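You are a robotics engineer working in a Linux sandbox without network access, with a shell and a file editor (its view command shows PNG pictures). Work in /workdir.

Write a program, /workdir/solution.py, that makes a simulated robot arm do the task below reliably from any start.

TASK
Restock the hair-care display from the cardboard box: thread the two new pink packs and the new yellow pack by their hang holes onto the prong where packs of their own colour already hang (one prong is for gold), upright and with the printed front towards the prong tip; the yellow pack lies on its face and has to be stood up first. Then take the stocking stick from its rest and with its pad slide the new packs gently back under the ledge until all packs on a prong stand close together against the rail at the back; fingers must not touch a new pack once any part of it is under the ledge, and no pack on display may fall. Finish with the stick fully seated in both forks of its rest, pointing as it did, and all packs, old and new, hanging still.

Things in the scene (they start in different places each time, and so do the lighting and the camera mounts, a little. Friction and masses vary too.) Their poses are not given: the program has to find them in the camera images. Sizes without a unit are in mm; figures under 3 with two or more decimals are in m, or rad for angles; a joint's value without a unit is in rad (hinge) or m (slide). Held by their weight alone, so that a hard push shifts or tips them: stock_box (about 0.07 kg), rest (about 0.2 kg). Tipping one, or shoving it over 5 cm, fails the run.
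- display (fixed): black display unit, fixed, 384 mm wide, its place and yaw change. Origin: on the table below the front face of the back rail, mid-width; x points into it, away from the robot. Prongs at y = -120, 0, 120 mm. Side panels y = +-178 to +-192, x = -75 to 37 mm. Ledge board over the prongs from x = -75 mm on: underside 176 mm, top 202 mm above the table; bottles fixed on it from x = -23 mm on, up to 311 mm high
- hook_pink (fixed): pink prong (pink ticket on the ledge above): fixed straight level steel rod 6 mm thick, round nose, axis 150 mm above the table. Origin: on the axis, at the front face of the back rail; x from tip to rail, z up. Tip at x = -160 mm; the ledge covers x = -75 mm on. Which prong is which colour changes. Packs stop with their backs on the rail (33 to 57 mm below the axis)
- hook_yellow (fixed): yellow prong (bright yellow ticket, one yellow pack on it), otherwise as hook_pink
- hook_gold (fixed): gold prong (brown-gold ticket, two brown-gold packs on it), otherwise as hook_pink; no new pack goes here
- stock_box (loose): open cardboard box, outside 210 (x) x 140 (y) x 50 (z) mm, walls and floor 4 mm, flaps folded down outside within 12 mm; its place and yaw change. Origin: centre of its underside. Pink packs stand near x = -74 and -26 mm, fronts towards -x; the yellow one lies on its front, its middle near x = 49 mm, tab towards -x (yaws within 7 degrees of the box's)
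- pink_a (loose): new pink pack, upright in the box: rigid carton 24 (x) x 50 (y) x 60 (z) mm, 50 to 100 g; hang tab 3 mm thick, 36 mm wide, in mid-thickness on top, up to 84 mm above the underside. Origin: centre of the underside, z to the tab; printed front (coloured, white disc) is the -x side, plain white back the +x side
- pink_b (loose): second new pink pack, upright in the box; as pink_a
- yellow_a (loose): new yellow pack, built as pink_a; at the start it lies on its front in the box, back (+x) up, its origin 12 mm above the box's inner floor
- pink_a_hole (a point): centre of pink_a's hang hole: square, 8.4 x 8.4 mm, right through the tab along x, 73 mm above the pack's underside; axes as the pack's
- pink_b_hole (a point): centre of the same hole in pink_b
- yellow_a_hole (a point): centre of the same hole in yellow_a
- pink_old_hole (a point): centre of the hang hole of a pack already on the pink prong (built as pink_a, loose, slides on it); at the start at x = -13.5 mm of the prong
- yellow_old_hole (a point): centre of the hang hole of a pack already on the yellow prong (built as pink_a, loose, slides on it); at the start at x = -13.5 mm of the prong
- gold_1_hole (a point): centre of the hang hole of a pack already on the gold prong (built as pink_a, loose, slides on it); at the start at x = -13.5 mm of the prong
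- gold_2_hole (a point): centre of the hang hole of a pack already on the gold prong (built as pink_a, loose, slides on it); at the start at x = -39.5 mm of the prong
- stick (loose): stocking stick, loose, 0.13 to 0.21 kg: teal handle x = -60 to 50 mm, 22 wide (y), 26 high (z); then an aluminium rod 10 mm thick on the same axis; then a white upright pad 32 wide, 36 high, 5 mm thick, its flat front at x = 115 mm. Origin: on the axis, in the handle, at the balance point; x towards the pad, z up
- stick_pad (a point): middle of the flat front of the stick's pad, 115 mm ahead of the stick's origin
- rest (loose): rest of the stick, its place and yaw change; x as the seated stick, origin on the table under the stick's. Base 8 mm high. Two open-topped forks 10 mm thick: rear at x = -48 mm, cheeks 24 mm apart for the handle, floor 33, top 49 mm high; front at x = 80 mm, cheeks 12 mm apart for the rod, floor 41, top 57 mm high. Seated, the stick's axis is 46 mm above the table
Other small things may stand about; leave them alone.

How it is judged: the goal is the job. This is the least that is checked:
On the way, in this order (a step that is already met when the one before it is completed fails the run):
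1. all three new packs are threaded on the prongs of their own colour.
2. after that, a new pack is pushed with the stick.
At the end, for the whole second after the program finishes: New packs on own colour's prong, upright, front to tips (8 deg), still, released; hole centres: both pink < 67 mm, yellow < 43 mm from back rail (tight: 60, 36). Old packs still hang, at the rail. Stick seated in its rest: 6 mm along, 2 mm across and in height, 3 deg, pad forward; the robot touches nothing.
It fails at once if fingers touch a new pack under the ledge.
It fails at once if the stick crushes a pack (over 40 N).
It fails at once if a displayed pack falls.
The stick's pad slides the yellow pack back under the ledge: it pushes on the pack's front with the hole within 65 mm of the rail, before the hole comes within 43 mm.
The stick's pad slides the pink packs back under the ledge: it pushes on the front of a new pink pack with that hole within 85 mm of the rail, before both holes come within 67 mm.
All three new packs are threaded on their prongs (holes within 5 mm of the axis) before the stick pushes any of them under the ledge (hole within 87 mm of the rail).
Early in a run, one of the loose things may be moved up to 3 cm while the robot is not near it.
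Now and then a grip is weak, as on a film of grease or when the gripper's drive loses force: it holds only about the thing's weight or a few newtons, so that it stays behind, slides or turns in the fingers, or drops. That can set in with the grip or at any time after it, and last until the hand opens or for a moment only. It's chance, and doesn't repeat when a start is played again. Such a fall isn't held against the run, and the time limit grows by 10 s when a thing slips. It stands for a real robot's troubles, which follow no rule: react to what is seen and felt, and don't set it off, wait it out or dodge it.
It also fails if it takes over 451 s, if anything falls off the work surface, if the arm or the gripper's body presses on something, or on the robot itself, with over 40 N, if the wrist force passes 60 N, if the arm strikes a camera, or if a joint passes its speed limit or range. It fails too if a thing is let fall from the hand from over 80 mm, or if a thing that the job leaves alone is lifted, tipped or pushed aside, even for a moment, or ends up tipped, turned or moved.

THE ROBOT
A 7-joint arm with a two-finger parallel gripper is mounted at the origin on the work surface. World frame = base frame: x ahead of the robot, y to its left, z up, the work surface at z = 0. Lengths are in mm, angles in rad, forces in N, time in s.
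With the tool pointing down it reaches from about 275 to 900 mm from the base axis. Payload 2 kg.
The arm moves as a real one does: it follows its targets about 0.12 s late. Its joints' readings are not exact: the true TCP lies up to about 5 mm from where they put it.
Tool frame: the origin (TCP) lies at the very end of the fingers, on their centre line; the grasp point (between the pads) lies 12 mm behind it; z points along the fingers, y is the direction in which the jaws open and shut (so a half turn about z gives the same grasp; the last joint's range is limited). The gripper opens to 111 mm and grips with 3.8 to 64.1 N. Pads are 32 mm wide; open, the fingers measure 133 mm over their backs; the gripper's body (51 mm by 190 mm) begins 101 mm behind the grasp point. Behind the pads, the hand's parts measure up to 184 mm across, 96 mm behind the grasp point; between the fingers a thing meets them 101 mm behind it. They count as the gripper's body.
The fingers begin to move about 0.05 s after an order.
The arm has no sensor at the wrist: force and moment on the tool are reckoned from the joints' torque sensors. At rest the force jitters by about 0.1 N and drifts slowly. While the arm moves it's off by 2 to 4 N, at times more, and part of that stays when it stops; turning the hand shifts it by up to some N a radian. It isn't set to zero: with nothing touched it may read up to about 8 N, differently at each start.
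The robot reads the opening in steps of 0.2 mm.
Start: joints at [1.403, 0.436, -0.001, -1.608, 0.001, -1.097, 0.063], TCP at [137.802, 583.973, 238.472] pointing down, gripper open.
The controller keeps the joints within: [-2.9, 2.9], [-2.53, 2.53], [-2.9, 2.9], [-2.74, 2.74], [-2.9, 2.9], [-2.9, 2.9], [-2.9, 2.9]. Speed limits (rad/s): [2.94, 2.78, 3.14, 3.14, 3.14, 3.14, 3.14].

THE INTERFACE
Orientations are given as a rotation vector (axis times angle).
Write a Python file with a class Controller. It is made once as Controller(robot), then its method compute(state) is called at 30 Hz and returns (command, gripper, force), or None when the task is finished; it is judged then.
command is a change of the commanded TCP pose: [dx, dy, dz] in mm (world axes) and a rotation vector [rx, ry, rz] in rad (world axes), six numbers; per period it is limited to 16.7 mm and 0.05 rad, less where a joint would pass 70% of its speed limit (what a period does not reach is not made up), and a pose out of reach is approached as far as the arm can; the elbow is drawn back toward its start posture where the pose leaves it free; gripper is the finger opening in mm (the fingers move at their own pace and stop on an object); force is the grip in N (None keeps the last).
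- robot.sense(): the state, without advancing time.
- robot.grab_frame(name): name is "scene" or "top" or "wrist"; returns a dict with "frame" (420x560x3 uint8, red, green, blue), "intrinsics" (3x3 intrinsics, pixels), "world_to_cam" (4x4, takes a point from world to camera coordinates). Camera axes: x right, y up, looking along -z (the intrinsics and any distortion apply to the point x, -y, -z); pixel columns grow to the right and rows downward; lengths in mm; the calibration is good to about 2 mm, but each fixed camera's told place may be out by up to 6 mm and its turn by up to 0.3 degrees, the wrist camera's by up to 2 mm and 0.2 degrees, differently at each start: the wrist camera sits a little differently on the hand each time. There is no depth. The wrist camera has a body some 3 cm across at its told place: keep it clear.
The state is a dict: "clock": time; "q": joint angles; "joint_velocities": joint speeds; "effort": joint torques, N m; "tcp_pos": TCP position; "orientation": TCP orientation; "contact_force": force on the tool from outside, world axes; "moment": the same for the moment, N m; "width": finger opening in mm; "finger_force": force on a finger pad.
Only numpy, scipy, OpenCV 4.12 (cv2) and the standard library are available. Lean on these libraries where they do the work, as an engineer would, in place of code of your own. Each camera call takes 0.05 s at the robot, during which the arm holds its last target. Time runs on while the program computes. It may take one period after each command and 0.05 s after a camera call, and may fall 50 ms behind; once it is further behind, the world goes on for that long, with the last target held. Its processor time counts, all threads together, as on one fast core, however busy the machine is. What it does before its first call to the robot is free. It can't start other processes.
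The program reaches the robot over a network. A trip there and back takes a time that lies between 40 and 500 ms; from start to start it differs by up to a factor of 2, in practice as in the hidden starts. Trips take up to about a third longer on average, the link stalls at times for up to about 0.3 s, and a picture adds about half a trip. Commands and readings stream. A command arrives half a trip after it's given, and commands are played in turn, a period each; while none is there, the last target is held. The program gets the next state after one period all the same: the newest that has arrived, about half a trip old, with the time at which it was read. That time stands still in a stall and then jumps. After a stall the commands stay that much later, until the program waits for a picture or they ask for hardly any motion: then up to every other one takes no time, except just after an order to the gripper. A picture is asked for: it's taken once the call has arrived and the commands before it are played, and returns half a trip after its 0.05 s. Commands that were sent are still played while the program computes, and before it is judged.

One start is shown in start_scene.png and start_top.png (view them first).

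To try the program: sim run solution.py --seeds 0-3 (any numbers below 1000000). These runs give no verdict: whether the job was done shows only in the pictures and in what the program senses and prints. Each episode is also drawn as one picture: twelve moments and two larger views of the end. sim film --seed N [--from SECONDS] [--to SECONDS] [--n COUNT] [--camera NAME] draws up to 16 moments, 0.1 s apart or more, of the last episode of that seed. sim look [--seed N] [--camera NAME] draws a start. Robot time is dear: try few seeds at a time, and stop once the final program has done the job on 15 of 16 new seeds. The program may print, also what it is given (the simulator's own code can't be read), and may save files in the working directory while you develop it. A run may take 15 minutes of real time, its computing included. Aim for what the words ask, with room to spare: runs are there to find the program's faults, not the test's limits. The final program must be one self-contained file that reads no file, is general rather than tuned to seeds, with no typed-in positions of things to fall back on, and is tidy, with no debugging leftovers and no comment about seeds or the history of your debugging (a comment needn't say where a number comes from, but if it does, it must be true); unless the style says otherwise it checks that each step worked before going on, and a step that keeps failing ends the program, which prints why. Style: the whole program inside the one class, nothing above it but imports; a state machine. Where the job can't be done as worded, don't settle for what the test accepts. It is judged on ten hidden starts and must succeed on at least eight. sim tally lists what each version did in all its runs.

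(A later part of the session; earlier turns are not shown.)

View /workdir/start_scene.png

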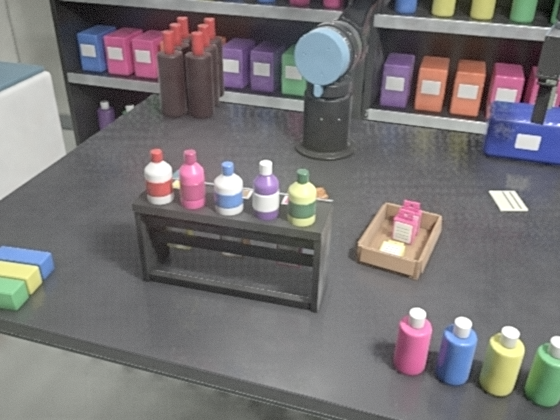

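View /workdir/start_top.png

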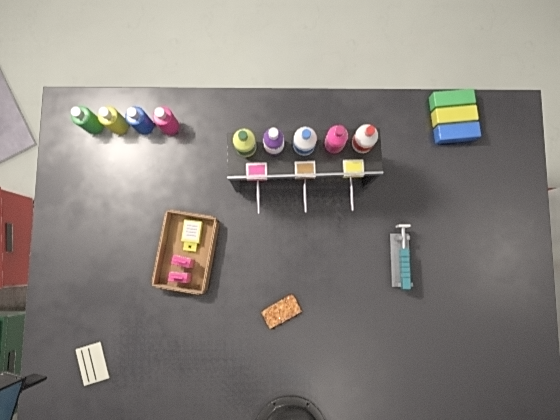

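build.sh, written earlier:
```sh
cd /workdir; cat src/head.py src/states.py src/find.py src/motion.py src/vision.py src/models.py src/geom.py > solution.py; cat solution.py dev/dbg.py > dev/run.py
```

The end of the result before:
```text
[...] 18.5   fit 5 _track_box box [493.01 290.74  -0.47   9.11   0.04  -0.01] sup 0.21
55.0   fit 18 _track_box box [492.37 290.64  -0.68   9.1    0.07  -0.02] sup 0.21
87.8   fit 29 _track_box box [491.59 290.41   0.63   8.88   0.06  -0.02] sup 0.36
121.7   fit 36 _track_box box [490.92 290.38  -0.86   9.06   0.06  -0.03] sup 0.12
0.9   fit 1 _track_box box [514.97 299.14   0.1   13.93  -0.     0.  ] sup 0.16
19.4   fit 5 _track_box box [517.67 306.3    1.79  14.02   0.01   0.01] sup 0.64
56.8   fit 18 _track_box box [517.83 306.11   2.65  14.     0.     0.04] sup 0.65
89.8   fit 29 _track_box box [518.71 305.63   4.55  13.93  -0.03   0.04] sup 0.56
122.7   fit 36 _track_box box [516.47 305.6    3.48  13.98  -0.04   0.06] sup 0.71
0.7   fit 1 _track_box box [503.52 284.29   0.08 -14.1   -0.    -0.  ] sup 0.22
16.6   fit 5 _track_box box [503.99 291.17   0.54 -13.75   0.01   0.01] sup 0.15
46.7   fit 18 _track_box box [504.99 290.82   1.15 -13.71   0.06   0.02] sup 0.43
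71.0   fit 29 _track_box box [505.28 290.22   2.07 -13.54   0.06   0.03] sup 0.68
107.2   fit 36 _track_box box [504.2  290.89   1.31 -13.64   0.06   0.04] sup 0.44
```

```bash
cd /workdir; cat > /tmp/e5.py <<'EOF'
import sys; sys.path.insert(0,'dev'); from ed import *
between('src/states.py','    def _state_grasp_pack(','        grasp, width, outside, self.drop_off = plan','''    def _state_grasp_pack(self):
        """Take a pack to thread it, else to stand it up, else to lay it where it can be stood up."""
        colour, plan = self.to_hang[0], None
        others = self.loose[colour]
        for _ in range(1 + len(others)):
            in_display = np.linalg.inv(self.display) @ self.target @ self.pack_model["bulk"]
            if self._gap(in_display, self._blocks((self.LEDGE, 37, -192, 192, 0, 176))) < 0:
                raise self.Trouble("a pack fell under the ledge, where the fingers must not touch it", "stop")
            obstacles = self._obstacles()
            plan = (self._plan_threading(self.target, obstacles)
                    or self._plan_reposition(self.target, True, obstacles)
                    or self._plan_reposition(self.target, False, obstacles))
            if plan:
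                break
            others.append(self.target)
            self.target = others.pop(0)
        self.leads[colour] = [self._apply(pose, self.pack_model["middle"]) for pose in (self.target, *others)]
        if plan is None:
            return "drag"
''')
sub('src/states.py',('''        self.leads[colour] = [self._apply(pose, self.pack_model["middle"])
                              for pose in (self.target, *self.loose[colour])]
''',''),('self._take(self.pack_model, self.to_hang[0], self.target','self._take(self.pack_model, colour, self.target'))
open('dev/f1.py','w').write('''Controller.FAULTS={
'62134':[('carry',3,1.3,12),('push',0,1.6,12)],
'03354':[('carry',2,3.2,12),('push',0,7.0,12)],
'73371':[('reposition',1,2.0,12),('push',0,9.5,12)],
'72617':[('carry',3,4.0,3,0.6),('thread',1,0.8,12)],
}
''')
EOF
python3 /tmp/e5.py; sh build.sh; cat dev/run.py dev/f1.py > dev/runf.py; sim run dev/runf.py --seeds 0,2,3,4
```

```text
seed 0: ran (320.53 s, 11.45 s of it while the program computed)
  peaks (forces smoothed over 0.04 s; joint_speed as a share of its limit): {'wrist_N': 8.97, 'joint_speed': 0.43}
  printed:
    fault ['carry', 3, 1.3, 12] 28.2
    30 s, carry: the pack fell out of the fingers
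    138 s: a pink pack hangs 134 mm from the rail
    165 s: a pink pack hangs 136 mm from the rail
    230 s: a yellow pack hangs 135 mm from the rail
    fault ['push', 0, 1.6, 12] 243.5
    248 s, push: the stick fell out of the fingers
    314 s: the front pink pack hangs 60 mm from the rail
    314 s: the front yellow pack hangs 36 mm from the rail
    317 s: the display is restocked and the stick is in its rest.
    log 62134
seed 2: ran (349.61 s, 10.95 s of it while the program computed)
  peaks (forces smoothed over 0.04 s; joint_speed as a share of its limit): {'wrist_N': 23.39, 'joint_speed': 0.41}
  printed:
    47 s: a pink pack hangs 136 mm from the rail
    fault ['carry', 2, 3.2, 12] 66.5
    67 s, carry: the pack cannot be made out in the fingers
    170 s: a pink pack hangs 136 mm from the rail
    236 s: a yellow pack hangs 135 mm from the rail
    fault ['push', 0, 7.0, 12] 255.9
    261 s, push: the stick fell out of the fingers
    319 s, seat: the stick came down on a fork
    342 s: the front pink pack hangs 60 mm from the rail
    342 s: the front yellow pack hangs 36 mm from the rail
    346 s: the display is restocked and the stick is in its rest.
    log 03354
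seed 3: ran (232.83 s, 10.93 s of it while the program computed)
  peaks (forces smoothed over 0.04 s; joint_speed as a share of its limit): {'wrist_N': 8.65, 'joint_speed': 0.32}
  printed:
    46 s: a pink pack hangs 135 mm from the rail
    60 s, grasp_pack: the fingers did not keep hold of it
    86 s: a pink pack hangs 135 mm from the rail
    fault ['reposition', 1, 2.0, 12] 109.1
    114 s, reposition: the pack fell out of the fingers
    183 s: a yellow pack hangs 135 mm from the rail
    fault ['push', 0, 9.5, 12] 206.0
    210 s, push: the stick fell out of the fingers
    214 s, grasp_stick: the stick lies where it cannot be grasped
    218 s, grasp_stick: the stick lies where it cannot be grasped
    222 s, grasp_stick: the stick lies where it cannot be grasped
    225 s, grasp_stick: the stick lies where it cannot be grasped
    229 s, grasp_stick: the stick lies where it cannot be grasped
    Giving up at step 'grasp_stick': the stick lies where it cannot be grasped.
    log 73371
seed 4: ran (237.69 s, 6.6 s of it while the program computed)
  peaks (forces smoothed over 0.04 s; joint_speed as a share of its limit): {'wrist_N': 24.41, 'joint_speed': 0.6}
  printed:
    fault ['carry', 3, 4.0, 3, 0.6] 32.8
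    35 s, carry: the pack fell out of the fingers
    94 s, grasp_pack: the pack slipped in the fingers
    133 s: a pink pack hangs 135 mm from the rail
    167 s: a pink pack hangs 135 mm from the rail
    fault ['thread', 1, 0.8, 12] 225.9
    227 s, thread: the pack fell out of the fingers
    235 s, grasp_pack: a pack fell under the ledge, where the fingers must not touch it
    Giving up at step 'grasp_pack': a pack fell under the ledge, where the fingers must not touch it.
    log 72617
seed 0 drawn, picture: /workdir/pics/film_21_0.png
seed 2 drawn, picture: /workdir/pics/film_21_2.png
seed 3 drawn, picture: /workdir/pics/film_21_3.png
seed 4 drawn, picture: /workdir/pics/film_21_4.png
4 run
```

```bash
cd /workdir; grep -v "fit .*_take\|_track_box\|  hand" log/03354.txt | cut -c1-200 | sed -n 14,200p
```

```bash
cd /workdir; grep -v "_track_box" log/73371.txt | cut -c1-200 | awk '$1>55 && $1<62 || $1>200'; echo; grep -v "_track_box" log/72617.txt | cut -c1-200 | awk '$1>30 && $1<120 || $1>220'
```

View /workdir/pics/film_21_2.png

```text
43.7   feel [14.85 -1.   -0.03] False went 14.9 peak 0.4 absmax [0.72 0.92 1.75]
44.4 == release [-0.14  0.59 -0.02 -1.73  0.01 -0.82 -0.09]
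47.0   fit 16 _state_release pack [ 584.97 -124.45   74.97   -3.89    0.01    0.05] sup 0.92 hole [ 584.98 -124.51  147.97]
47.0 == find_pack [-0.14  0.49 -0.02 -1.71  0.01 -0.94 -0.09]
55.4   best 18 pink 0.83 [487.26 321.81   4.05   3.46   0.29   0.07] cpu 0.60
55.4   best 18 yellow 0.91 [602.58 318.75  15.7   25.5  -89.82 -26.8 ] cpu 0.66
55.4 == grasp_pack [ 0.62  0.61  0.01 -1.63 -0.01 -0.9   0.63]
55.4   plan [ -4.  -0.  30.   0.   0. 180.] 50 tool [ 483.42  321.54   34.07    3.46    0.29 -179.93] None
63.3 == carry [ 0.66  0.56 -0.02 -1.78  0.02 -0.81  0.57]
66.5 #### FAULT ['carry', 2, 3.2, 12]
67.2 !!!! ('the pack cannot be made out in the fingers', 'let_go')
67.2 == let_go [-0.1   0.51 -0.08 -1.88  0.06 -0.75 -0.15]
68.6 == dropped [-0.08  0.36 -0.12 -2.11  0.07 -0.68 -0.18]
68.7 == find_pack [-0.08  0.36 -0.12 -2.11  0.07 -0.68 -0.18]
73.5   best 25 pink 0.90 [539.76 -78.12  25.81  -8.04   0.15 -89.95] cpu 0.47
73.5 == grasp_pack [-0.09  0.55 -0.05 -1.77  0.04 -0.82  0.07]
73.5   plan [  0.  12.  32. -90. -90.   0.] 24 tool [ 544.21  -46.42   13.84   81.96   -0.05 -179.85] [437.31 -89.61  25.    -3.87   0.   -90.  ]
87.6 == reposition [ 0.01  0.54 -0.04 -1.88  0.03 -0.72 -1.47]
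95.0   feel [  0.   0. -10.] True went 6.1 peak 21.0 absmax [ 2.34  2.39 20.99]
96.7 == find_pack [ 0.05  0.46 -0.11 -2.13  0.1  -0.55 -1.65]
105.5   best 32 pink 0.93 [437.33 -88.14  25.17  -3.64   0.   -89.92] cpu 0.60
105.5 == grasp_pack [-0.01  0.36 -0.18 -2.14  0.11 -0.64 -0.13]
105.5   plan [  0.     9.19  32.29  90.   -50.   180.  ] 24 tool [ 439.38  -55.9    16.02   86.36   39.92 -180.  ] [439.34 -59.67   0.    -3.87   0.     0.  ]
121.8 == reposition [ 0.71  0.72 -0.4  -2.09 -0.54 -0.77 -0.67]
136.1   feel [  0.   0. -10.] True went 5.1 peak 10.5 absmax [ 1.58  2.38 10.53]
137.7 == find_pack [-0.8   0.7   0.27 -1.95  0.66 -1.09 -2.55]
150.0   best 39 pink 0.90 [436.96 -57.7    0.13  -3.71   0.24   0.08] cpu 0.35
150.0 == grasp_pack [-0.01  0.35 -0.17 -2.14  0.1  -0.65 -0.12]
150.0   plan [ -4.  -0.  30.   0.   0. 180.] 50 tool [ 433.09  -57.49   30.15   -3.71    0.24 -179.92] None
157.4 == carry [ 0.05  0.39 -0.13 -2.12  0.09 -0.64 -0.07]
159.3 == thread [-0.1   0.51 -0.08 -1.88  0.06 -0.75 -0.14]
164.0   feel [17.96 -1.2  -0.04] False went 18.0 peak 1.7 absmax [1.69 0.97 1.17]
166.9   feel [14.73 -0.99 -0.03] False went 14.8 peak 0.5 absmax [1.25 1.06 1.  ]
167.5 == release [-0.13  0.58 -0.02 -1.75  0.02 -0.81 -0.1 ]
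169.9   fit 48 _state_release pack [ 584.18 -123.81   75.24   -3.92    0.71    0.62] sup 0.82 hole [ 585.04 -124.65  148.23]
169.9 == find_pack [-0.13  0.48 -0.02 -1.73  0.02 -0.93 -0.1 ]
177.4   best 50 yellow 0.86 [602.48 318.6   15.63  26.44 -89.93 -27.93] cpu 0.57
177.4 == grasp_pack [ 0.53  0.73  0.06 -1.44 -0.05 -0.97  0.58]
177.4   plan [  2.81  -0.    32.29   0.    50.   180.  ] 50 tool [570.21 319.44  18.47  -1.46 -39.94 179.96] [521.63 316.75   4.    15.63   0.     0.  ]
191.9 == reposition [ 1.34  0.91 -0.73 -1.99  0.23  0.04  0.75]
202.8   feel [  0.   0. -10.] True went 4.9 peak 9.9 absmax [2.66 1.12 9.86]
204.5 == find_pack [ 0.39  1.15  0.31 -0.85 -0.   -1.99  0.37]
209.8   best 57 yellow 0.90 [520.64 317.11   3.78  15.92   0.26   0.19] cpu 0.36
209.8 == grasp_pack [ 0.59  0.52 -0.03 -1.82  0.02 -0.81  0.54]
209.8   plan [ -4.  -0.  30.   0.   0. 180.] 50 tool [ 516.95  315.95   33.8    15.92    0.26 -179.81] None
218.5 == carry [ 0.61  0.59  0.   -1.72  0.01 -0.84  0.32]
226.0   fit 64 _measure_prong prong [728.02 -13.89  -0.68  -3.84   0.13   0.11] sup 1.00
226.0 == thread [ 0.11  0.5  -0.07 -1.9   0.05 -0.74  0.08]
230.6   feel [17.96 -1.21 -0.04] False went 18.0 peak 0.3 absmax [0.99 1.46 1.3 ]
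233.6   feel [14.81 -0.99 -0.03] False went 14.8 peak 0.6 absmax [0.66 1.18 2.45]
234.1 == release [ 0.07  0.57 -0.02 -1.76  0.02 -0.81  0.1 ]
236.5   fit 68 _state_release pack [593.46  -4.83  74.97  -3.89   0.09   0.14] sup 0.89 hole [593.57  -5.02 147.97]
236.5 == find_stick [ 0.07  0.48 -0.03 -1.74  0.02 -0.93  0.1 ]
241.1   best 70 teal 0.83 [ 437.66 -274.11   45.72   11.73    0.02   -0.06] cpu 0.27
241.1   fit 70 _track_rest rest [ 437.62 -273.88   -0.25   11.76   -0.04    0.08] sup 0.90
241.1 == grasp_stick [-0.53  0.46 -0.05 -1.81  0.03 -0.86 -0.81]
241.1   plan [  5.08  -0.    -9.82   0.   -10.   180.  ] 22 tool [ 442.64 -273.09   35.9    11.74   -9.98  179.93] None
248.9 == push [-0.56  0.41 -0.01 -2.03  0.22 -0.59 -0.95]
255.9 #### FAULT ['push', 0, 7.0, 12]
257.6   feel [92.79 -6.22 -0.22] True went 93.0 peak 2.7 absmax [2.58 2.16 1.66]
260.5 !!!! ('the stick fell out of the fingers', 'dropped')
260.5 == dropped [-0.1   0.32 -0.12 -2.23  0.15 -0.43 -0.27]
260.6 == find_stick [-0.1   0.32 -0.12 -2.23  0.15 -0.43 -0.27]
264.3   best 78 teal 0.55 [ 524.2  -108.29   34.8    -4.1    -0.1    -0.21] cpu 0.34
264.3   best 78 teal 0.83 [ 523.14 -110.3    15.25   -4.35   -1.83    0.03] cpu 0.33
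264.3 == grasp_stick [-0.21  0.49 -0.03 -1.79  0.02 -0.87 -0.46]
264.3   plan [  5.08  -0.    -5.82   0.   -10.   180.  ] 22 tool [ 528.4  -110.7     9.6    -4.35  -11.83 -179.97] None
273.0 == push [-0.13  0.47 -0.04 -2.3   0.23 -0.17 -0.31]
280.9   feel [92.79 -6.22 -0.22] False went 93.0 peak 2.2 absmax [2.2  1.12 2.21]
286.2   feel [ 7.98 -0.54 -0.02] True went 5.1 peak 4.5 absmax [4.42 1.63 1.42]
289.1 == push [-0.1   0.31 -0.11 -2.23  0.14 -0.43 -0.26]
298.2   feel [116.74  -7.84  -0.27] False went 117.0 peak 2.5 absmax [2.45 2.12 2.03]
303.4   feel [ 7.98 -0.54 -0.02] True went 5.2 peak 6.1 absmax [6.11 0.95 1.4 ]
306.6 == seat [ 0.27  0.32 -0.17 -2.25  0.06 -0.41  0.12]
313.2   fit 88 _track_rest rest [ 437.75 -274.22   -0.47   11.61   -0.02    0.07] sup 0.81
318.3   feel [ -0.02   0.11 -17.03] True went 11.3 peak 23.0 absmax [ 3.79  2.9  23.01]
318.9 !!!! ('the stick came down on a fork', None)
318.9 == seat [-0.59  0.51  0.02 -2.06  0.25 -0.45 -0.99]
322.4   fit 91 _track_rest rest [ 437.8  -274.25   -0.58   11.51   -0.01    0.1 ] sup 0.81
327.8   feel [  0.02   0.05 -16.99] True went 13.8 peak 22.4 absmax [ 4.16  3.27 22.41]
330.4   feel [ 0.    0.   -4.98] True went 1.6 peak 13.1 absmax [ 1.29  1.52 13.09]
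331.9 == check_seat [-0.57  0.45  0.   -2.04  0.24 -0.54 -0.97]
335.5   best 94 teal 0.85 [ 436.93 -274.72   45.16   11.58    0.02   -0.04] cpu 0.26
335.5   fit 94 _track_rest rest [ 437.64 -273.79   -0.36   11.58   -0.08    0.16] sup 0.92
335.5 == inspect [-0.5   0.45 -0.07 -1.81  0.04 -0.88 -0.79]
342.2   fit 95 _state_inspect display [727.76 -15.11  -1.67  -3.86   0.06   0.03] sup 0.91
342.2   fit 95 <genexpr> pack [ 659.29 -131.36   74.18   -4.84    0.67   -0.37] sup 0.82 hole [ 660.18 -130.96  147.17]
342.2   fit 95 <genexpr> pack [ 659.27 -131.35   74.2    -4.84    0.66   -0.39] sup 0.82 hole [ 660.15 -130.93  147.19]
342.2   fit 95 <genexpr> pack [ 650.47 -130.79   74.16   -4.91   -0.51   -0.8 ] sup 0.35 hole [ 649.9  -129.72  147.15]
342.2   fit 95 <genexpr> pack [ 636.6  -129.57   74.15    0.09    0.1    -1.18] sup 0.34 hole [ 636.73 -128.07  147.13]
342.2   fit 95 <genexpr> pack [691.81 -12.88  74.22  -3.59   0.5   -0.4 ] sup 0.95 hole [692.48 -12.41 147.22]
342.2   fit 95 <genexpr> pack [691.8  -12.87  74.24  -3.57   0.49  -0.4 ] sup 0.95 hole [692.45 -12.4  147.23]
342.2   fit 95 <genexpr> pack [681.93 -10.58  74.15  -1.51  -0.13   1.66] sup 0.45 hole [681.71 -12.69 147.12]
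342.2   fit 95 <genexpr> pack [668.76  -9.28  74.2   -4.55  -0.18  -0.3 ] sup 0.31 hole [668.57  -8.88 147.2 ]
```

```text
55.3   fit 20 _take pack [494.48 296.63   4.54  -6.36   0.41   0.22] sup 0.85 hole [494.98 296.3   77.54]
56.6   fit 21 _take pack [   4.31   -0.71   29.85   -0.16   -0.17 -179.95] sup 0.93 hole [  4.53  -0.65 -43.15]
59.9 !!!! ('the fingers did not keep hold of it', 'find_pack')
59.9 == find_pack [ 0.62  0.55 -0.03 -1.8   0.03 -0.8   0.69]
202.9   hand 67 [  -3.41   -0.55  -10.92   -0.18   -9.94 -179.94] sup0 0.91 1 slip 0.2 ff 11.0
206.0 #### FAULT ['push', 0, 9.5, 12]
207.8   feel [92.97  2.17 -0.12] True went 33.2 peak 1.8 absmax [2.14 1.48 1.99]
210.1 !!!! ('the stick fell out of the fingers', 'dropped')
210.1 == dropped [ 0.52  0.33 -0.2  -2.24  0.03 -0.4   0.28]
210.1 == find_stick [ 0.52  0.33 -0.2  -2.24  0.03 -0.4   0.28]
213.9   best 70 teal 0.54 [461.72 147.54  42.9   -1.21   0.02  -0.01] cpu 0.37
213.9   best 70 teal 0.92 [462.33 149.03  15.3   -1.73  -2.14  89.97] cpu 0.33
213.9 == grasp_stick [ 0.27  0.38 -0.11 -1.98  0.06 -0.78  0.02]
213.9 !!!! ('the stick lies where it cannot be grasped', 'find_stick')
213.9 == find_stick [ 0.27  0.38 -0.11 -1.98  0.06 -0.78  0.02]
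218.1   best 72 teal 0.45 [463.28 149.79  39.87  -5.06   0.03   0.  ] cpu 0.33
218.1   best 72 teal 0.91 [462.36 149.03  14.55  -1.69  -1.68  90.1 ] cpu 0.52
218.1 == grasp_stick [ 0.49  0.4  -0.08 -1.98  0.04 -0.75  0.28]
218.1 !!!! ('the stick lies where it cannot be grasped', 'find_stick')
218.1 == find_stick [ 0.49  0.4  -0.08 -1.98  0.04 -0.75  0.28]
221.5   best 74 teal 0.58 [453.41 148.97  33.07 179.03  -0.03  -0.04] cpu 0.44
221.5   best 74 teal 0.92 [462.35 149.01  14.43  -1.68  -1.69  90.05] cpu 0.54
221.5 == grasp_stick [ 0.37  0.39 -0.1  -2.01  0.06 -0.74  0.14]
221.5 !!!! ('the stick lies where it cannot be grasped', 'find_stick')
221.5 == find_stick [ 0.37  0.39 -0.1  -2.01  0.06 -0.74  0.14]
225.2   best 76 teal 0.46 [453.91 151.08  38.39 175.75  -0.03  -0.01] cpu 0.51
225.2   best 76 teal 0.91 [462.36 149.01  14.53  -1.68  -1.7   90.06] cpu 0.54
225.2 == grasp_stick [ 0.5   0.41 -0.08 -1.98  0.05 -0.75  0.28]
225.2 !!!! ('the stick lies where it cannot be grasped', 'find_stick')
225.2 == find_stick [ 0.5   0.41 -0.08 -1.98  0.05 -0.75  0.28]
229.3   best 78 teal 0.69 [463.48 149.47  26.96  -1.74  -0.     0.07] cpu 0.39
229.3   best 78 teal 0.92 [462.33 149.01  14.46  -1.69  -1.69  90.08] cpu 0.36
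229.3 == grasp_stick [ 0.38  0.39 -0.1  -2.01  0.06 -0.74  0.14]
229.3 !!!! ('the stick lies where it cannot be grasped', 'find_stick')

32.8   hand 10 [ -0.05  -0.49  29.8   -0.37  -0.21 179.93] sup0 0.89 1 slip 0.1 ff 10.0
32.8 #### FAULT ['carry', 3, 4.0, 3, 0.6]
35.1 !!!! ('the pack fell out of the fingers', 'dropped')
35.1 == dropped [-0.16  0.55 -0.05 -1.82  0.04 -0.77 -0.16]
35.1 == find_pack [-0.16  0.55 -0.05 -1.82  0.04 -0.77 -0.16]
39.4   best 13 pink 0.82 [ 549.51 -107.45   22.47   -4.25    0.06   89.95] cpu 0.45
39.4 == grasp_pack [-0.01  0.52 -0.01 -1.64  0.01 -0.98  0.09]
39.4   plan [  -0.    -10.18   33.64  -90.    -58.   -180.  ] 24 tool [ 547.   -141.     12.32  -94.29   31.95  179.93] [ 454.97 -108.56    0.     -6.71    0.      0.  ]
48.3   fit 14 _take pack [ 550.29 -107.2    23.11   -4.4     0.01   90.  ] sup 0.88 hole [ 544.69 -179.98   23.11]
51.9   fit 15 _take pack [ 550.41 -107.84   23.72   -4.5    -0.07   90.12] sup 0.79 hole [ 544.68 -180.61   23.57]
53.5   fit 16 _take pack [ -33.54   -0.36    8.38  -90.25    0.33 -121.86] sup 0.83 hole [ 28.46  -0.41 -30.15]
55.7   hand 17 [ -33.94   -0.45    8.36  -90.02    0.22 -121.32] sup0 0.79 9 slip 0.6 ff 10.0
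55.7 == reposition [-0.66  0.68  0.24 -1.7   0.43 -1.04  0.92]
67.9   hand 18 [ -33.55   -0.38    8.74  -90.12    0.2  -121.94] sup0 0.87 1 slip 0.3 ff 10.0
73.3   feel [  0.   0. -10.] True went 7.8 peak 10.3 absmax [ 1.    2.35 10.3 ]
74.8 == find_pack [ 0.7   1.03 -0.42 -1.99 -0.67 -0.86  2.69]
85.1   best 20 pink 0.86 [ 458.94 -105.73   -2.94   -6.47   -0.09    0.01] cpu 0.50
85.1 == grasp_pack [ 0.37  0.78 -0.98 -1.9  -2.32  0.92  2.36]
85.1   plan [ -4.  -0.  30.   0.   0. 180.] 50 tool [ 454.92 -105.28   27.05   -6.47   -0.09 -179.99] None
88.0   fit 21 _take pack [ 458.95 -105.47   -3.28   -6.55   -0.15    0.11] sup 0.92 hole [ 458.74 -105.59   69.72]
90.5   fit 22 _take pack [ 458.92 -105.56   -2.49   -6.65   -0.05    0.16] sup 0.83 hole [ 458.84 -105.76   70.51]
91.9   fit 23 _take pack [  3.62  -0.61  29.07  -0.31  -0.04 179.97] sup 0.90 hole [  3.67  -0.65 -43.93]
94.2   hand 24 [  4.22  -0.58  32.5   -0.35   0.35 179.97] sup0 0.58 9 slip 3.4 ff 10.0
94.2 !!!! ('the pack slipped in the fingers', 'set_down')
94.2 == set_down [ 0.36  0.74 -0.97 -2.04 -2.29  0.83  2.14]
100.1   feel [  0.   0. -16.] True went 15.0 peak 25.6 absmax [ 4.67  2.49 25.65]
101.8 == find_pack [ 0.33  0.77 -0.91 -2.06 -2.24  0.78  2.1 ]
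106.2   best 26 pink 0.86 [ 459.6  -105.33   -2.98   -6.46   -0.07   -0.  ] cpu 0.84
106.2 == grasp_pack [ 0.38  0.79 -0.98 -1.9  -2.32  0.93  2.36]
106.2   plan [ -4.  -0.  30.   0.   0. 180.] 50 tool [ 455.59 -104.87   27.01   -6.46   -0.07  180.  ] None
109.6   fit 27 _take pack [ 459.59 -105.09   -3.34   -6.52   -0.15    0.07] sup 0.92 hole [ 459.4  -105.16   69.66]
111.9   fit 28 _take pack [ 459.56 -105.14   -2.65   -6.59   -0.03    0.13] sup 0.84 hole [ 459.5  -105.31   70.35]
113.4   fit 29 _take pack [   3.77   -0.63   29.11   -0.26   -0.04 -179.99] sup 0.86 hole [  3.82  -0.62 -43.89]
115.7   hand 30 [  3.93  -0.61  29.27  -0.24   0.13 179.99] sup0 0.89 1 slip 0.2 ff 10.0
115.7 == carry [ 0.36  0.74 -0.97 -2.04 -2.29  0.83  2.14]
117.8   hand 31 [  3.87  -0.6   29.33  -0.23   0.15 179.99] sup0 0.90 1 slip 0.3 ff 10.0
220.8   hand 62 [  4.36  -0.62  30.98  -0.07  -0.13 179.98] sup0 0.85 1 slip 1.0 ff 10.0
223.1   hand 63 [  4.47  -0.54  31.16  -0.05   0.03 179.92] sup0 0.86 1 slip 1.1 ff 10.0
225.1   hand 64 [  4.19  -0.49  31.14  -0.09  -0.18 179.89] sup0 0.88 1 slip 1.1 ff 10.0
225.1   fit 64 _measure_prong prong [748.17   1.48  -1.92  -3.84  -0.03   0.11] sup 0.96
225.1 == thread [ 0.33  0.56 -0.04 -1.8   0.03 -0.79  0.34]
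225.9 #### FAULT ['thread', 1, 0.8, 12]
227.2 !!!! ('the pack fell out of the fingers', 'dropped')
227.2 == dropped [ 0.3   0.58 -0.02 -1.74  0.02 -0.82  0.34]
227.3 == find_pack [ 0.3   0.58 -0.02 -1.74  0.02 -0.82  0.34]
234.7   best 67 yellow 0.78 [608.25 141.42  10.89  41.58  89.84  36.94] cpu 0.52
234.7 == grasp_pack [ 0.2   0.38  0.01 -2.27  0.15 -0.05 -0.17]
234.7 !!!! ('a pack fell under the ledge, where the fingers must not touch it', 'stop')
```

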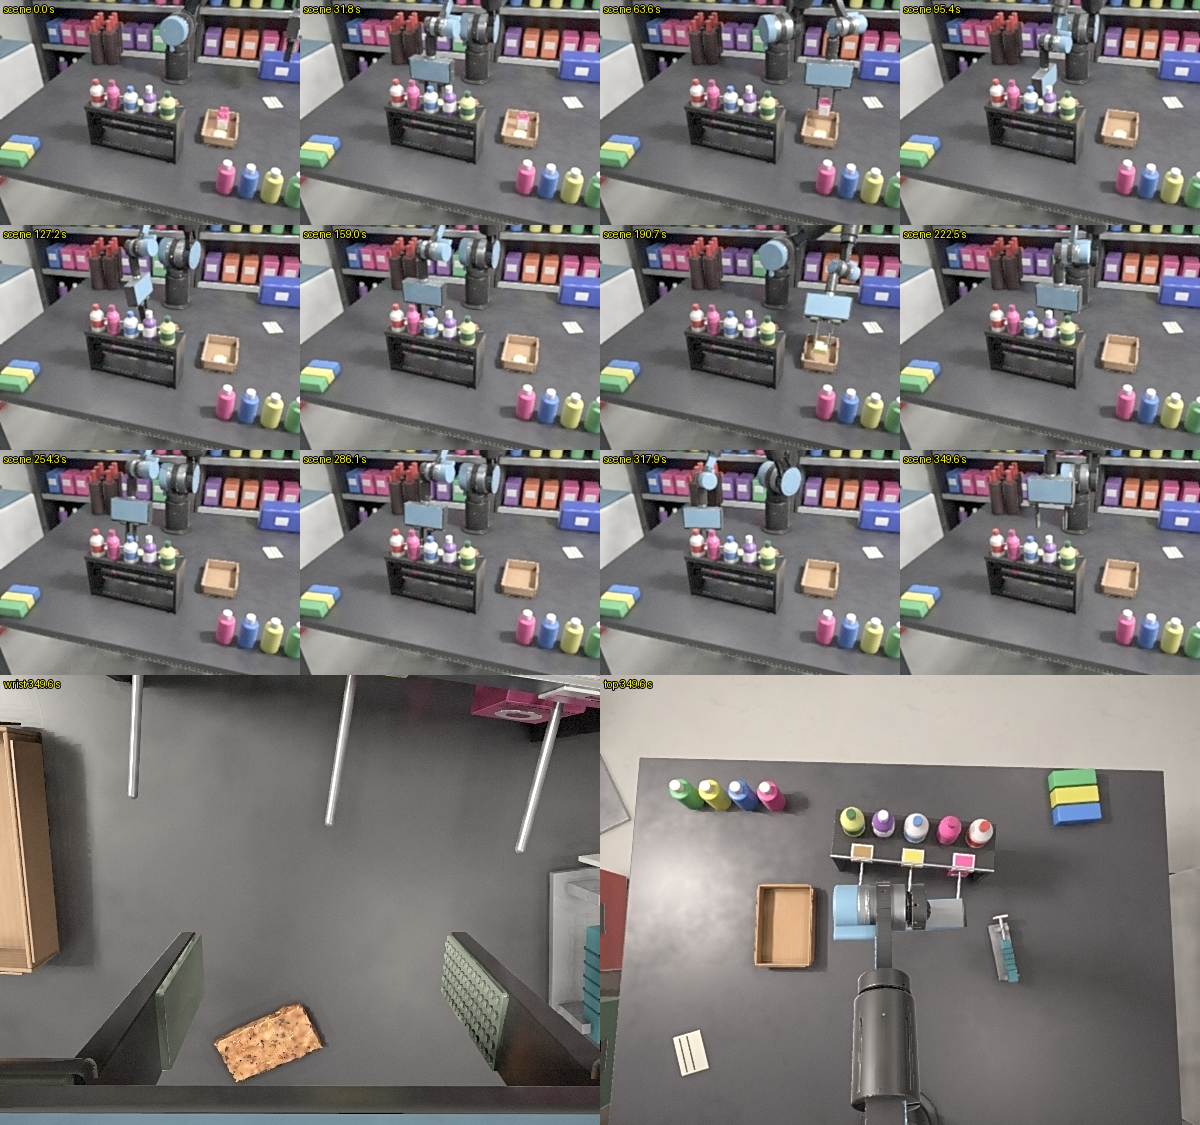

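```bash
cd /workdir; awk '$1>264 && $1<336' log/03354.txt | cut -c1-170; echo; grep -A12 "== seat" log/62134.txt | cut -c1-170; for t in 52729 59124 99979 53741; do grep -A8 "== seat" log/$t.txt | grep feel; done; cat dev/t8.py; python3 dev/t8.py 03354 316 319.5 | head -60
```

```bash
cd /workdir; python3 dev/show.py 03354 "[87,88,89,90,91,92]" 1
```

```text
264.3   best 78 teal 0.55 [ 524.2  -108.29   34.8    -4.1    -0.1    -0.21] cpu 0.34
264.3   best 78 teal 0.83 [ 523.14 -110.3    15.25   -4.35   -1.83    0.03] cpu 0.33
264.3 == grasp_stick [-0.21  0.49 -0.03 -1.79  0.02 -0.87 -0.46]
264.3   plan [  5.08  -0.    -5.82   0.   -10.   180.  ] 22 tool [ 528.4  -110.7     9.6    -4.35  -11.83 -179.97] None
267.1   fit 79 _take stick [ 524.06 -110.59   17.14   -4.44   -1.83    0.02] sup 1.00
269.5   fit 80 _take stick [ 523.45 -110.48   18.3    -4.45   -1.73    0.03] sup 0.85
270.8   fit 81 _take stick [  -4.43   -0.46   -8.      0.04  -10.08 -179.94] sup 0.72
273.0   hand 82 [  -5.17   -0.53   -7.75    0.06  -10.62 -179.93] sup0 0.76 9 slip 0.8 ff 11.0
273.0 == push [-0.13  0.47 -0.04 -2.3   0.23 -0.17 -0.31]
275.0   hand 83 [  -5.13   -0.46   -7.87    0.04  -10.6  -179.91] sup0 0.56 9 slip 0.7 ff 11.0
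280.9   feel [92.79 -6.22 -0.22] False went 93.0 peak 2.2 absmax [2.2  1.12 2.21]
286.2   feel [ 7.98 -0.54 -0.02] True went 5.1 peak 4.5 absmax [4.42 1.63 1.42]
289.1   hand 84 [  -5.13   -0.48   -7.81    0.05  -10.64 -179.92] sup0 0.62 9 slip 0.7 ff 11.0
289.1 == push [-0.1   0.31 -0.11 -2.23  0.14 -0.43 -0.26]
291.4   hand 85 [  -5.1    -0.43   -7.81    0.04  -10.55 -179.92] sup0 0.60 9 slip 0.7 ff 11.0
298.2   feel [116.74  -7.84  -0.27] False went 117.0 peak 2.5 absmax [2.45 2.12 2.03]
303.4   feel [ 7.98 -0.54 -0.02] True went 5.2 peak 6.1 absmax [6.11 0.95 1.4 ]
306.6   hand 86 [  -5.24   -0.47   -7.8     0.04  -10.58 -179.91] sup0 0.64 9 slip 0.8 ff 11.0
306.6 == seat [ 0.27  0.32 -0.17 -2.25  0.06 -0.41  0.12]
311.0   hand 87 [  -4.95   -0.44   -7.75    0.03  -10.44 -179.92] sup0 0.58 9 slip 0.6 ff 11.0
313.2   hand 88 [  -4.97   -0.43   -7.78    0.01  -10.72 -179.91] sup0 0.62 9 slip 0.6 ff 11.0
313.2   fit 88 _track_rest rest [ 437.75 -274.22   -0.47   11.61   -0.02    0.07] sup 0.81
315.9   hand 89 [  -5.06   -0.4    -7.86    0.03  -10.41 -179.92] sup0 0.53 9 slip 0.6 ff 11.0
318.3   feel [ -0.02   0.11 -17.03] True went 11.3 peak 23.0 absmax [ 3.79  2.9  23.01]
318.9 !!!! ('the stick came down on a fork', None)
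318.9 == seat [-0.59  0.51  0.02 -2.06  0.25 -0.45 -0.99]
320.5   hand 90 [  -5.29   -0.5    -7.51    0.05  -11.18 -179.94] sup0 0.78 9 slip 1.0 ff 11.0
322.4   hand 91 [  -5.22   -0.59   -7.51    0.06  -11.32 -179.93] sup0 0.76 9 slip 0.9 ff 11.0
322.4   fit 91 _track_rest rest [ 437.8  -274.25   -0.58   11.51   -0.01    0.1 ] sup 0.81
325.1   hand 92 [  -5.28   -0.48   -7.57    0.04  -11.1  -179.93] sup0 0.73 9 slip 1.0 ff 11.0
327.8   feel [  0.02   0.05 -16.99] True went 13.8 peak 22.4 absmax [ 4.16  3.27 22.41]
330.4   feel [ 0.    0.   -4.98] True went 1.6 peak 13.1 absmax [ 1.29  1.52 13.09]
331.9 == check_seat [-0.57  0.45  0.   -2.04  0.24 -0.54 -0.97]
335.5   best 94 teal 0.85 [ 436.93 -274.72   45.16   11.58    0.02   -0.04] cpu 0.26
335.5   fit 94 _track_rest rest [ 437.64 -273.79   -0.36   11.58   -0.08    0.16] sup 0.92
335.5 == inspect [-0.5   0.45 -0.07 -1.81  0.04 -0.88 -0.79]

290.9 == seat [-0.09  0.32 -0.11 -2.22  0.13 -0.44 -0.22]
293.5   hand 86 [  -3.83   -0.05   -6.23   -0.31  -10.33 -179.88] sup0 0.89 1 slip 0.4 ff 11.0
295.6   hand 87 [  -3.86   -0.2    -6.23   -0.26  -10.3  -179.86] sup0 0.85 1 slip 0.4 ff 11.0
295.6   fit 87 _track_rest rest [ 477.25 -268.65    0.5    11.4     0.13    0.35] sup 0.82
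298.0   hand 88 [  -3.78   -0.01   -6.13   -0.33  -10.39 -179.86] sup0 0.87 1 slip 0.5 ff 11.0
300.6   feel [ -0.07   0.11 -17.01] False went 17.0 peak 1.3 absmax [1.63 1.12 1.32]
302.3   feel [ 0.    0.   -2.22] True went 0.6 peak 9.8 absmax [2.06 1.63 9.84]
303.8 == check_seat [-0.52  0.47  0.01 -1.97  0.21 -0.58 -0.87]
307.2   best 90 teal 0.83 [ 477.83 -268.03   46.61   11.24    0.12   -0.06] cpu 0.33
307.2   fit 90 _track_rest rest [ 477.15 -267.83    0.43   11.37    0.17    0.39] sup 0.92
307.2 == inspect [-0.47  0.49 -0.05 -1.74  0.03 -0.92 -0.73]
313.9   fit 91 _state_inspect display [737.51 -16.33  -0.76  -4.41   0.    -0.06] sup 0.88
313.9   fit 91 <genexpr> pack [677.19 -11.26  75.09  -4.18   0.13  -0.05] sup 0.96 hole [677.37 -11.21 148.09]
217.7   feel [ -0.08   0.06 -17.  ] False went 17.0 peak 1.9 absmax [1.28 0.9  1.87]
220.4   feel [ 0.   0.  -2.3] False went 2.3 peak 0.4 absmax [0.53 0.38 0.4 ]
213.8   feel [ -0.     0.07 -16.98] False went 17.0 peak 1.1 absmax [1.79 1.85 1.14]
216.8   feel [ 0.    0.   -2.35] True went 2.1 peak 7.0 absmax [0.93 0.82 7.01]
208.4   feel [ -0.02   0.08 -17.  ] False went 17.0 peak 0.7 absmax [1.3  1.48 0.65]
211.5   feel [ 0.    0.   -2.28] True went 2.1 peak 7.6 absmax [0.62 0.9  7.58]
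199.9   feel [ -0.05   0.05 -17.01] False went 17.0 peak 2.5 absmax [0.77 1.18 2.5 ]
202.6   feel [ 0.    0.   -2.31] True went 1.9 peak 8.5 absmax [1.66 1.33 8.49]
from show import *
L,c,V=opened(sys.argv[1])
for l in L['log'][::2]:
    s=l[0]
    if float(sys.argv[2])<s['clock']<float(sys.argv[3]): print('%.2f'%s['clock'],l[2],s['tcp_pos'],s['contact_force'],'w %.1f ff %.1f'%(s['width'],s['finger_force']),l[3])
316.02 seat [ 443.46 -273.9    58.59] [-2.43 -0.48 -5.47] w 22.0 ff 11.0 14
316.10 seat [ 443.43 -273.85   58.54] [-2.75 -0.43 -5.49] w 22.0 ff 11.0 14
316.17 seat [ 443.41 -273.86   58.56] [-2.55 -0.37 -5.43] w 22.0 ff 11.0 14
316.23 seat [ 443.45 -273.87   58.57] [-2.54 -0.43 -5.47] w 22.0 ff 11.0 14
316.29 seat [ 443.43 -273.83   58.55] [-2.57 -0.43 -5.41] w 22.0 ff 11.0 14
316.37 seat [ 443.44 -273.85   58.54] [-2.6  -0.5  -5.48] w 22.0 ff 11.0 14
316.43 seat [ 443.36 -273.93   58.59] [-2.49 -0.41 -5.66] w 22.0 ff 11.0 14
316.48 seat [ 443.36 -273.85   58.55] [-2.64 -0.6  -5.45] w 22.0 ff 11.0 14
316.56 seat [ 443.34 -273.84   58.16] [-2.37 -0.18 -5.08] w 22.0 ff 11.0 14
316.62 seat [ 443.62 -274.09   57.5 ] [-2.78 -0.45 -5.37] w 22.0 ff 11.0 14
316.70 seat [ 443.8  -274.27   56.55] [-2.58 -0.37 -5.03] w 22.0 ff 11.0 14
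316.74 seat [ 443.87 -274.37   55.97] [-2.47 -0.69 -5.01] w 22.0 ff 11.0 14
316.83 seat [ 443.65 -274.3    54.72] [-2.37 -0.72 -4.49] w 22.0 ff 11.0 14
316.88 seat [ 443.47 -274.16   54.14] [-2.18 -0.39 -4.93] w 22.0 ff 11.0 14
316.97 seat [ 443.39 -273.97   53.04] [-2.25 -0.59 -4.23] w 22.0 ff 11.0 14
317.02 seat [ 443.48 -273.76   52.46] [-1.93 -0.78 -4.26] w 22.0 ff 11.0 14
317.10 seat [ 443.57 -273.59   51.52] [-2.11 -0.83 -3.9 ] w 22.0 ff 11.0 14
317.17 seat [ 443.54 -273.62   50.75] [-1.64 -0.73 -3.94] w 22.0 ff 11.0 14
317.23 seat [ 443.46 -273.68   50.04] [-1.85 -0.59 -3.83] w 22.0 ff 11.0 14
317.27 seat [ 443.43 -273.76   49.5 ] [-1.81 -0.74 -3.51] w 22.0 ff 11.0 14
317.36 seat [ 443.41 -273.78   48.54] [-2.04 -0.43 -3.07] w 22.0 ff 11.0 14
317.40 seat [ 443.45 -273.83   48.11] [-2.43 -0.69 -1.43] w 22.0 ff 11.0 14
317.49 seat [ 443.55 -273.96   47.17] [-3.33 -0.05  7.24] w 22.0 ff 11.0 14
317.56 seat [ 443.61 -274.07   46.88] [-4.63  1.96 17.82] w 22.0 ff 11.0 14
317.63 seat [ 443.8  -274.22   46.63] [-5.57  1.57 17.51] w 22.0 ff 11.0 14
317.70 seat [ 444.11 -274.52   46.17] [-5.91  1.41 17.  ] w 22.0 ff 11.0 14
317.77 seat [ 444.25 -274.61   45.5 ] [-5.73  1.45 17.33] w 22.0 ff 11.0 14
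317.83 seat [ 444.34 -274.63   44.75] [-5.16  1.15 17.12] w 22.0 ff 11.0 14
317.90 seat [ 444.38 -274.59   44.44] [-4.29  0.46 14.77] w 22.0 ff 11.0 14
317.93 seat [ 444.34 -274.58   44.52] [-1.8  -1.85  1.54] w 22.0 ff 11.0 14
318.03 seat [ 443.5  -273.38   45.39] [-1.62 -0.92 -4.9 ] w 22.0 ff 11.0 14
318.10 seat [ 443.37 -273.26   45.98] [-1.79 -1.08 -5.  ] w 22.0 ff 11.0 14
318.17 seat [ 443.24 -273.4    46.27] [-1.39 -1.31 -4.99] w 22.0 ff 11.0 14
318.22 seat [ 443.12 -273.46   46.39] [-1.23 -1.12 -5.15] w 22.0 ff 11.0 14
318.30 seat [ 442.99 -273.43   46.49] [-1.37 -1.3  -4.88] w 22.0 ff 11.0 14
318.37 seat [ 443.01 -273.39   46.58] [-1.36 -1.42 -4.88] w 22.0 ff 11.0 14
318.42 seat [ 443.02 -273.4    46.67] [-1.38 -1.26 -5.08] w 22.0 ff 11.0 14
318.49 seat [ 442.98 -273.44   46.76] [-1.16 -1.49 -5.05] w 22.0 ff 11.0 14
318.57 seat [ 442.99 -273.42   46.86] [-1.11 -1.34 -4.9 ] w 22.0 ff 11.0 14
318.62 seat [ 443.   -273.41   46.87] [-1.47 -1.51 -5.1 ] w 22.0 ff 11.0 14
318.70 seat [ 443.03 -273.51   46.94] [-1.48 -1.61 -4.96] w 22.0 ff 11.0 14
318.77 seat [ 443.13 -273.53   47.17] [-1.62 -1.55 -5.4 ] w 22.0 ff 11.0 14
318.83 seat [ 442.96 -273.39   48.09] [-1.64 -1.38 -5.94] w 22.0 ff 11.0 14
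318.90 seat [ 442.59 -273.28   50.69] [-1.21 -1.09 -6.66] w 22.0 ff 11.0 14
318.97 seat [ 442.49 -273.33   55.48] [-1.27 -2.01 -7.08] w 22.0 ff 11.0 14
319.02 seat [ 442.8  -273.55   61.18] [-2.13 -1.21 -5.98] w 22.0 ff 11.0 14
319.10 seat [ 443.49 -273.95   69.03] [-2.41 -2.04 -5.33] w 22.0 ff 11.0 14
319.15 seat [ 444.09 -274.21   73.73] [-2.45 -2.52 -5.62] w 22.0 ff 11.0 14
319.23 seat [ 444.53 -274.33   78.67] [-1.85 -2.37 -6.01] w 22.0 ff 11.0 14
319.30 seat [ 444.49 -274.24   79.85] [-2.07 -1.89 -6.37] w 22.0 ff 11.0 14
319.36 seat [ 444.25 -273.94   79.74] [-2.13 -2.12 -6.58] w 22.0 ff 11.0 14
319.43 seat [ 443.61 -272.41   79.13] [-1.3  -2.15 -6.02] w 22.0 ff 11.0 14
```

View /workdir/m.png

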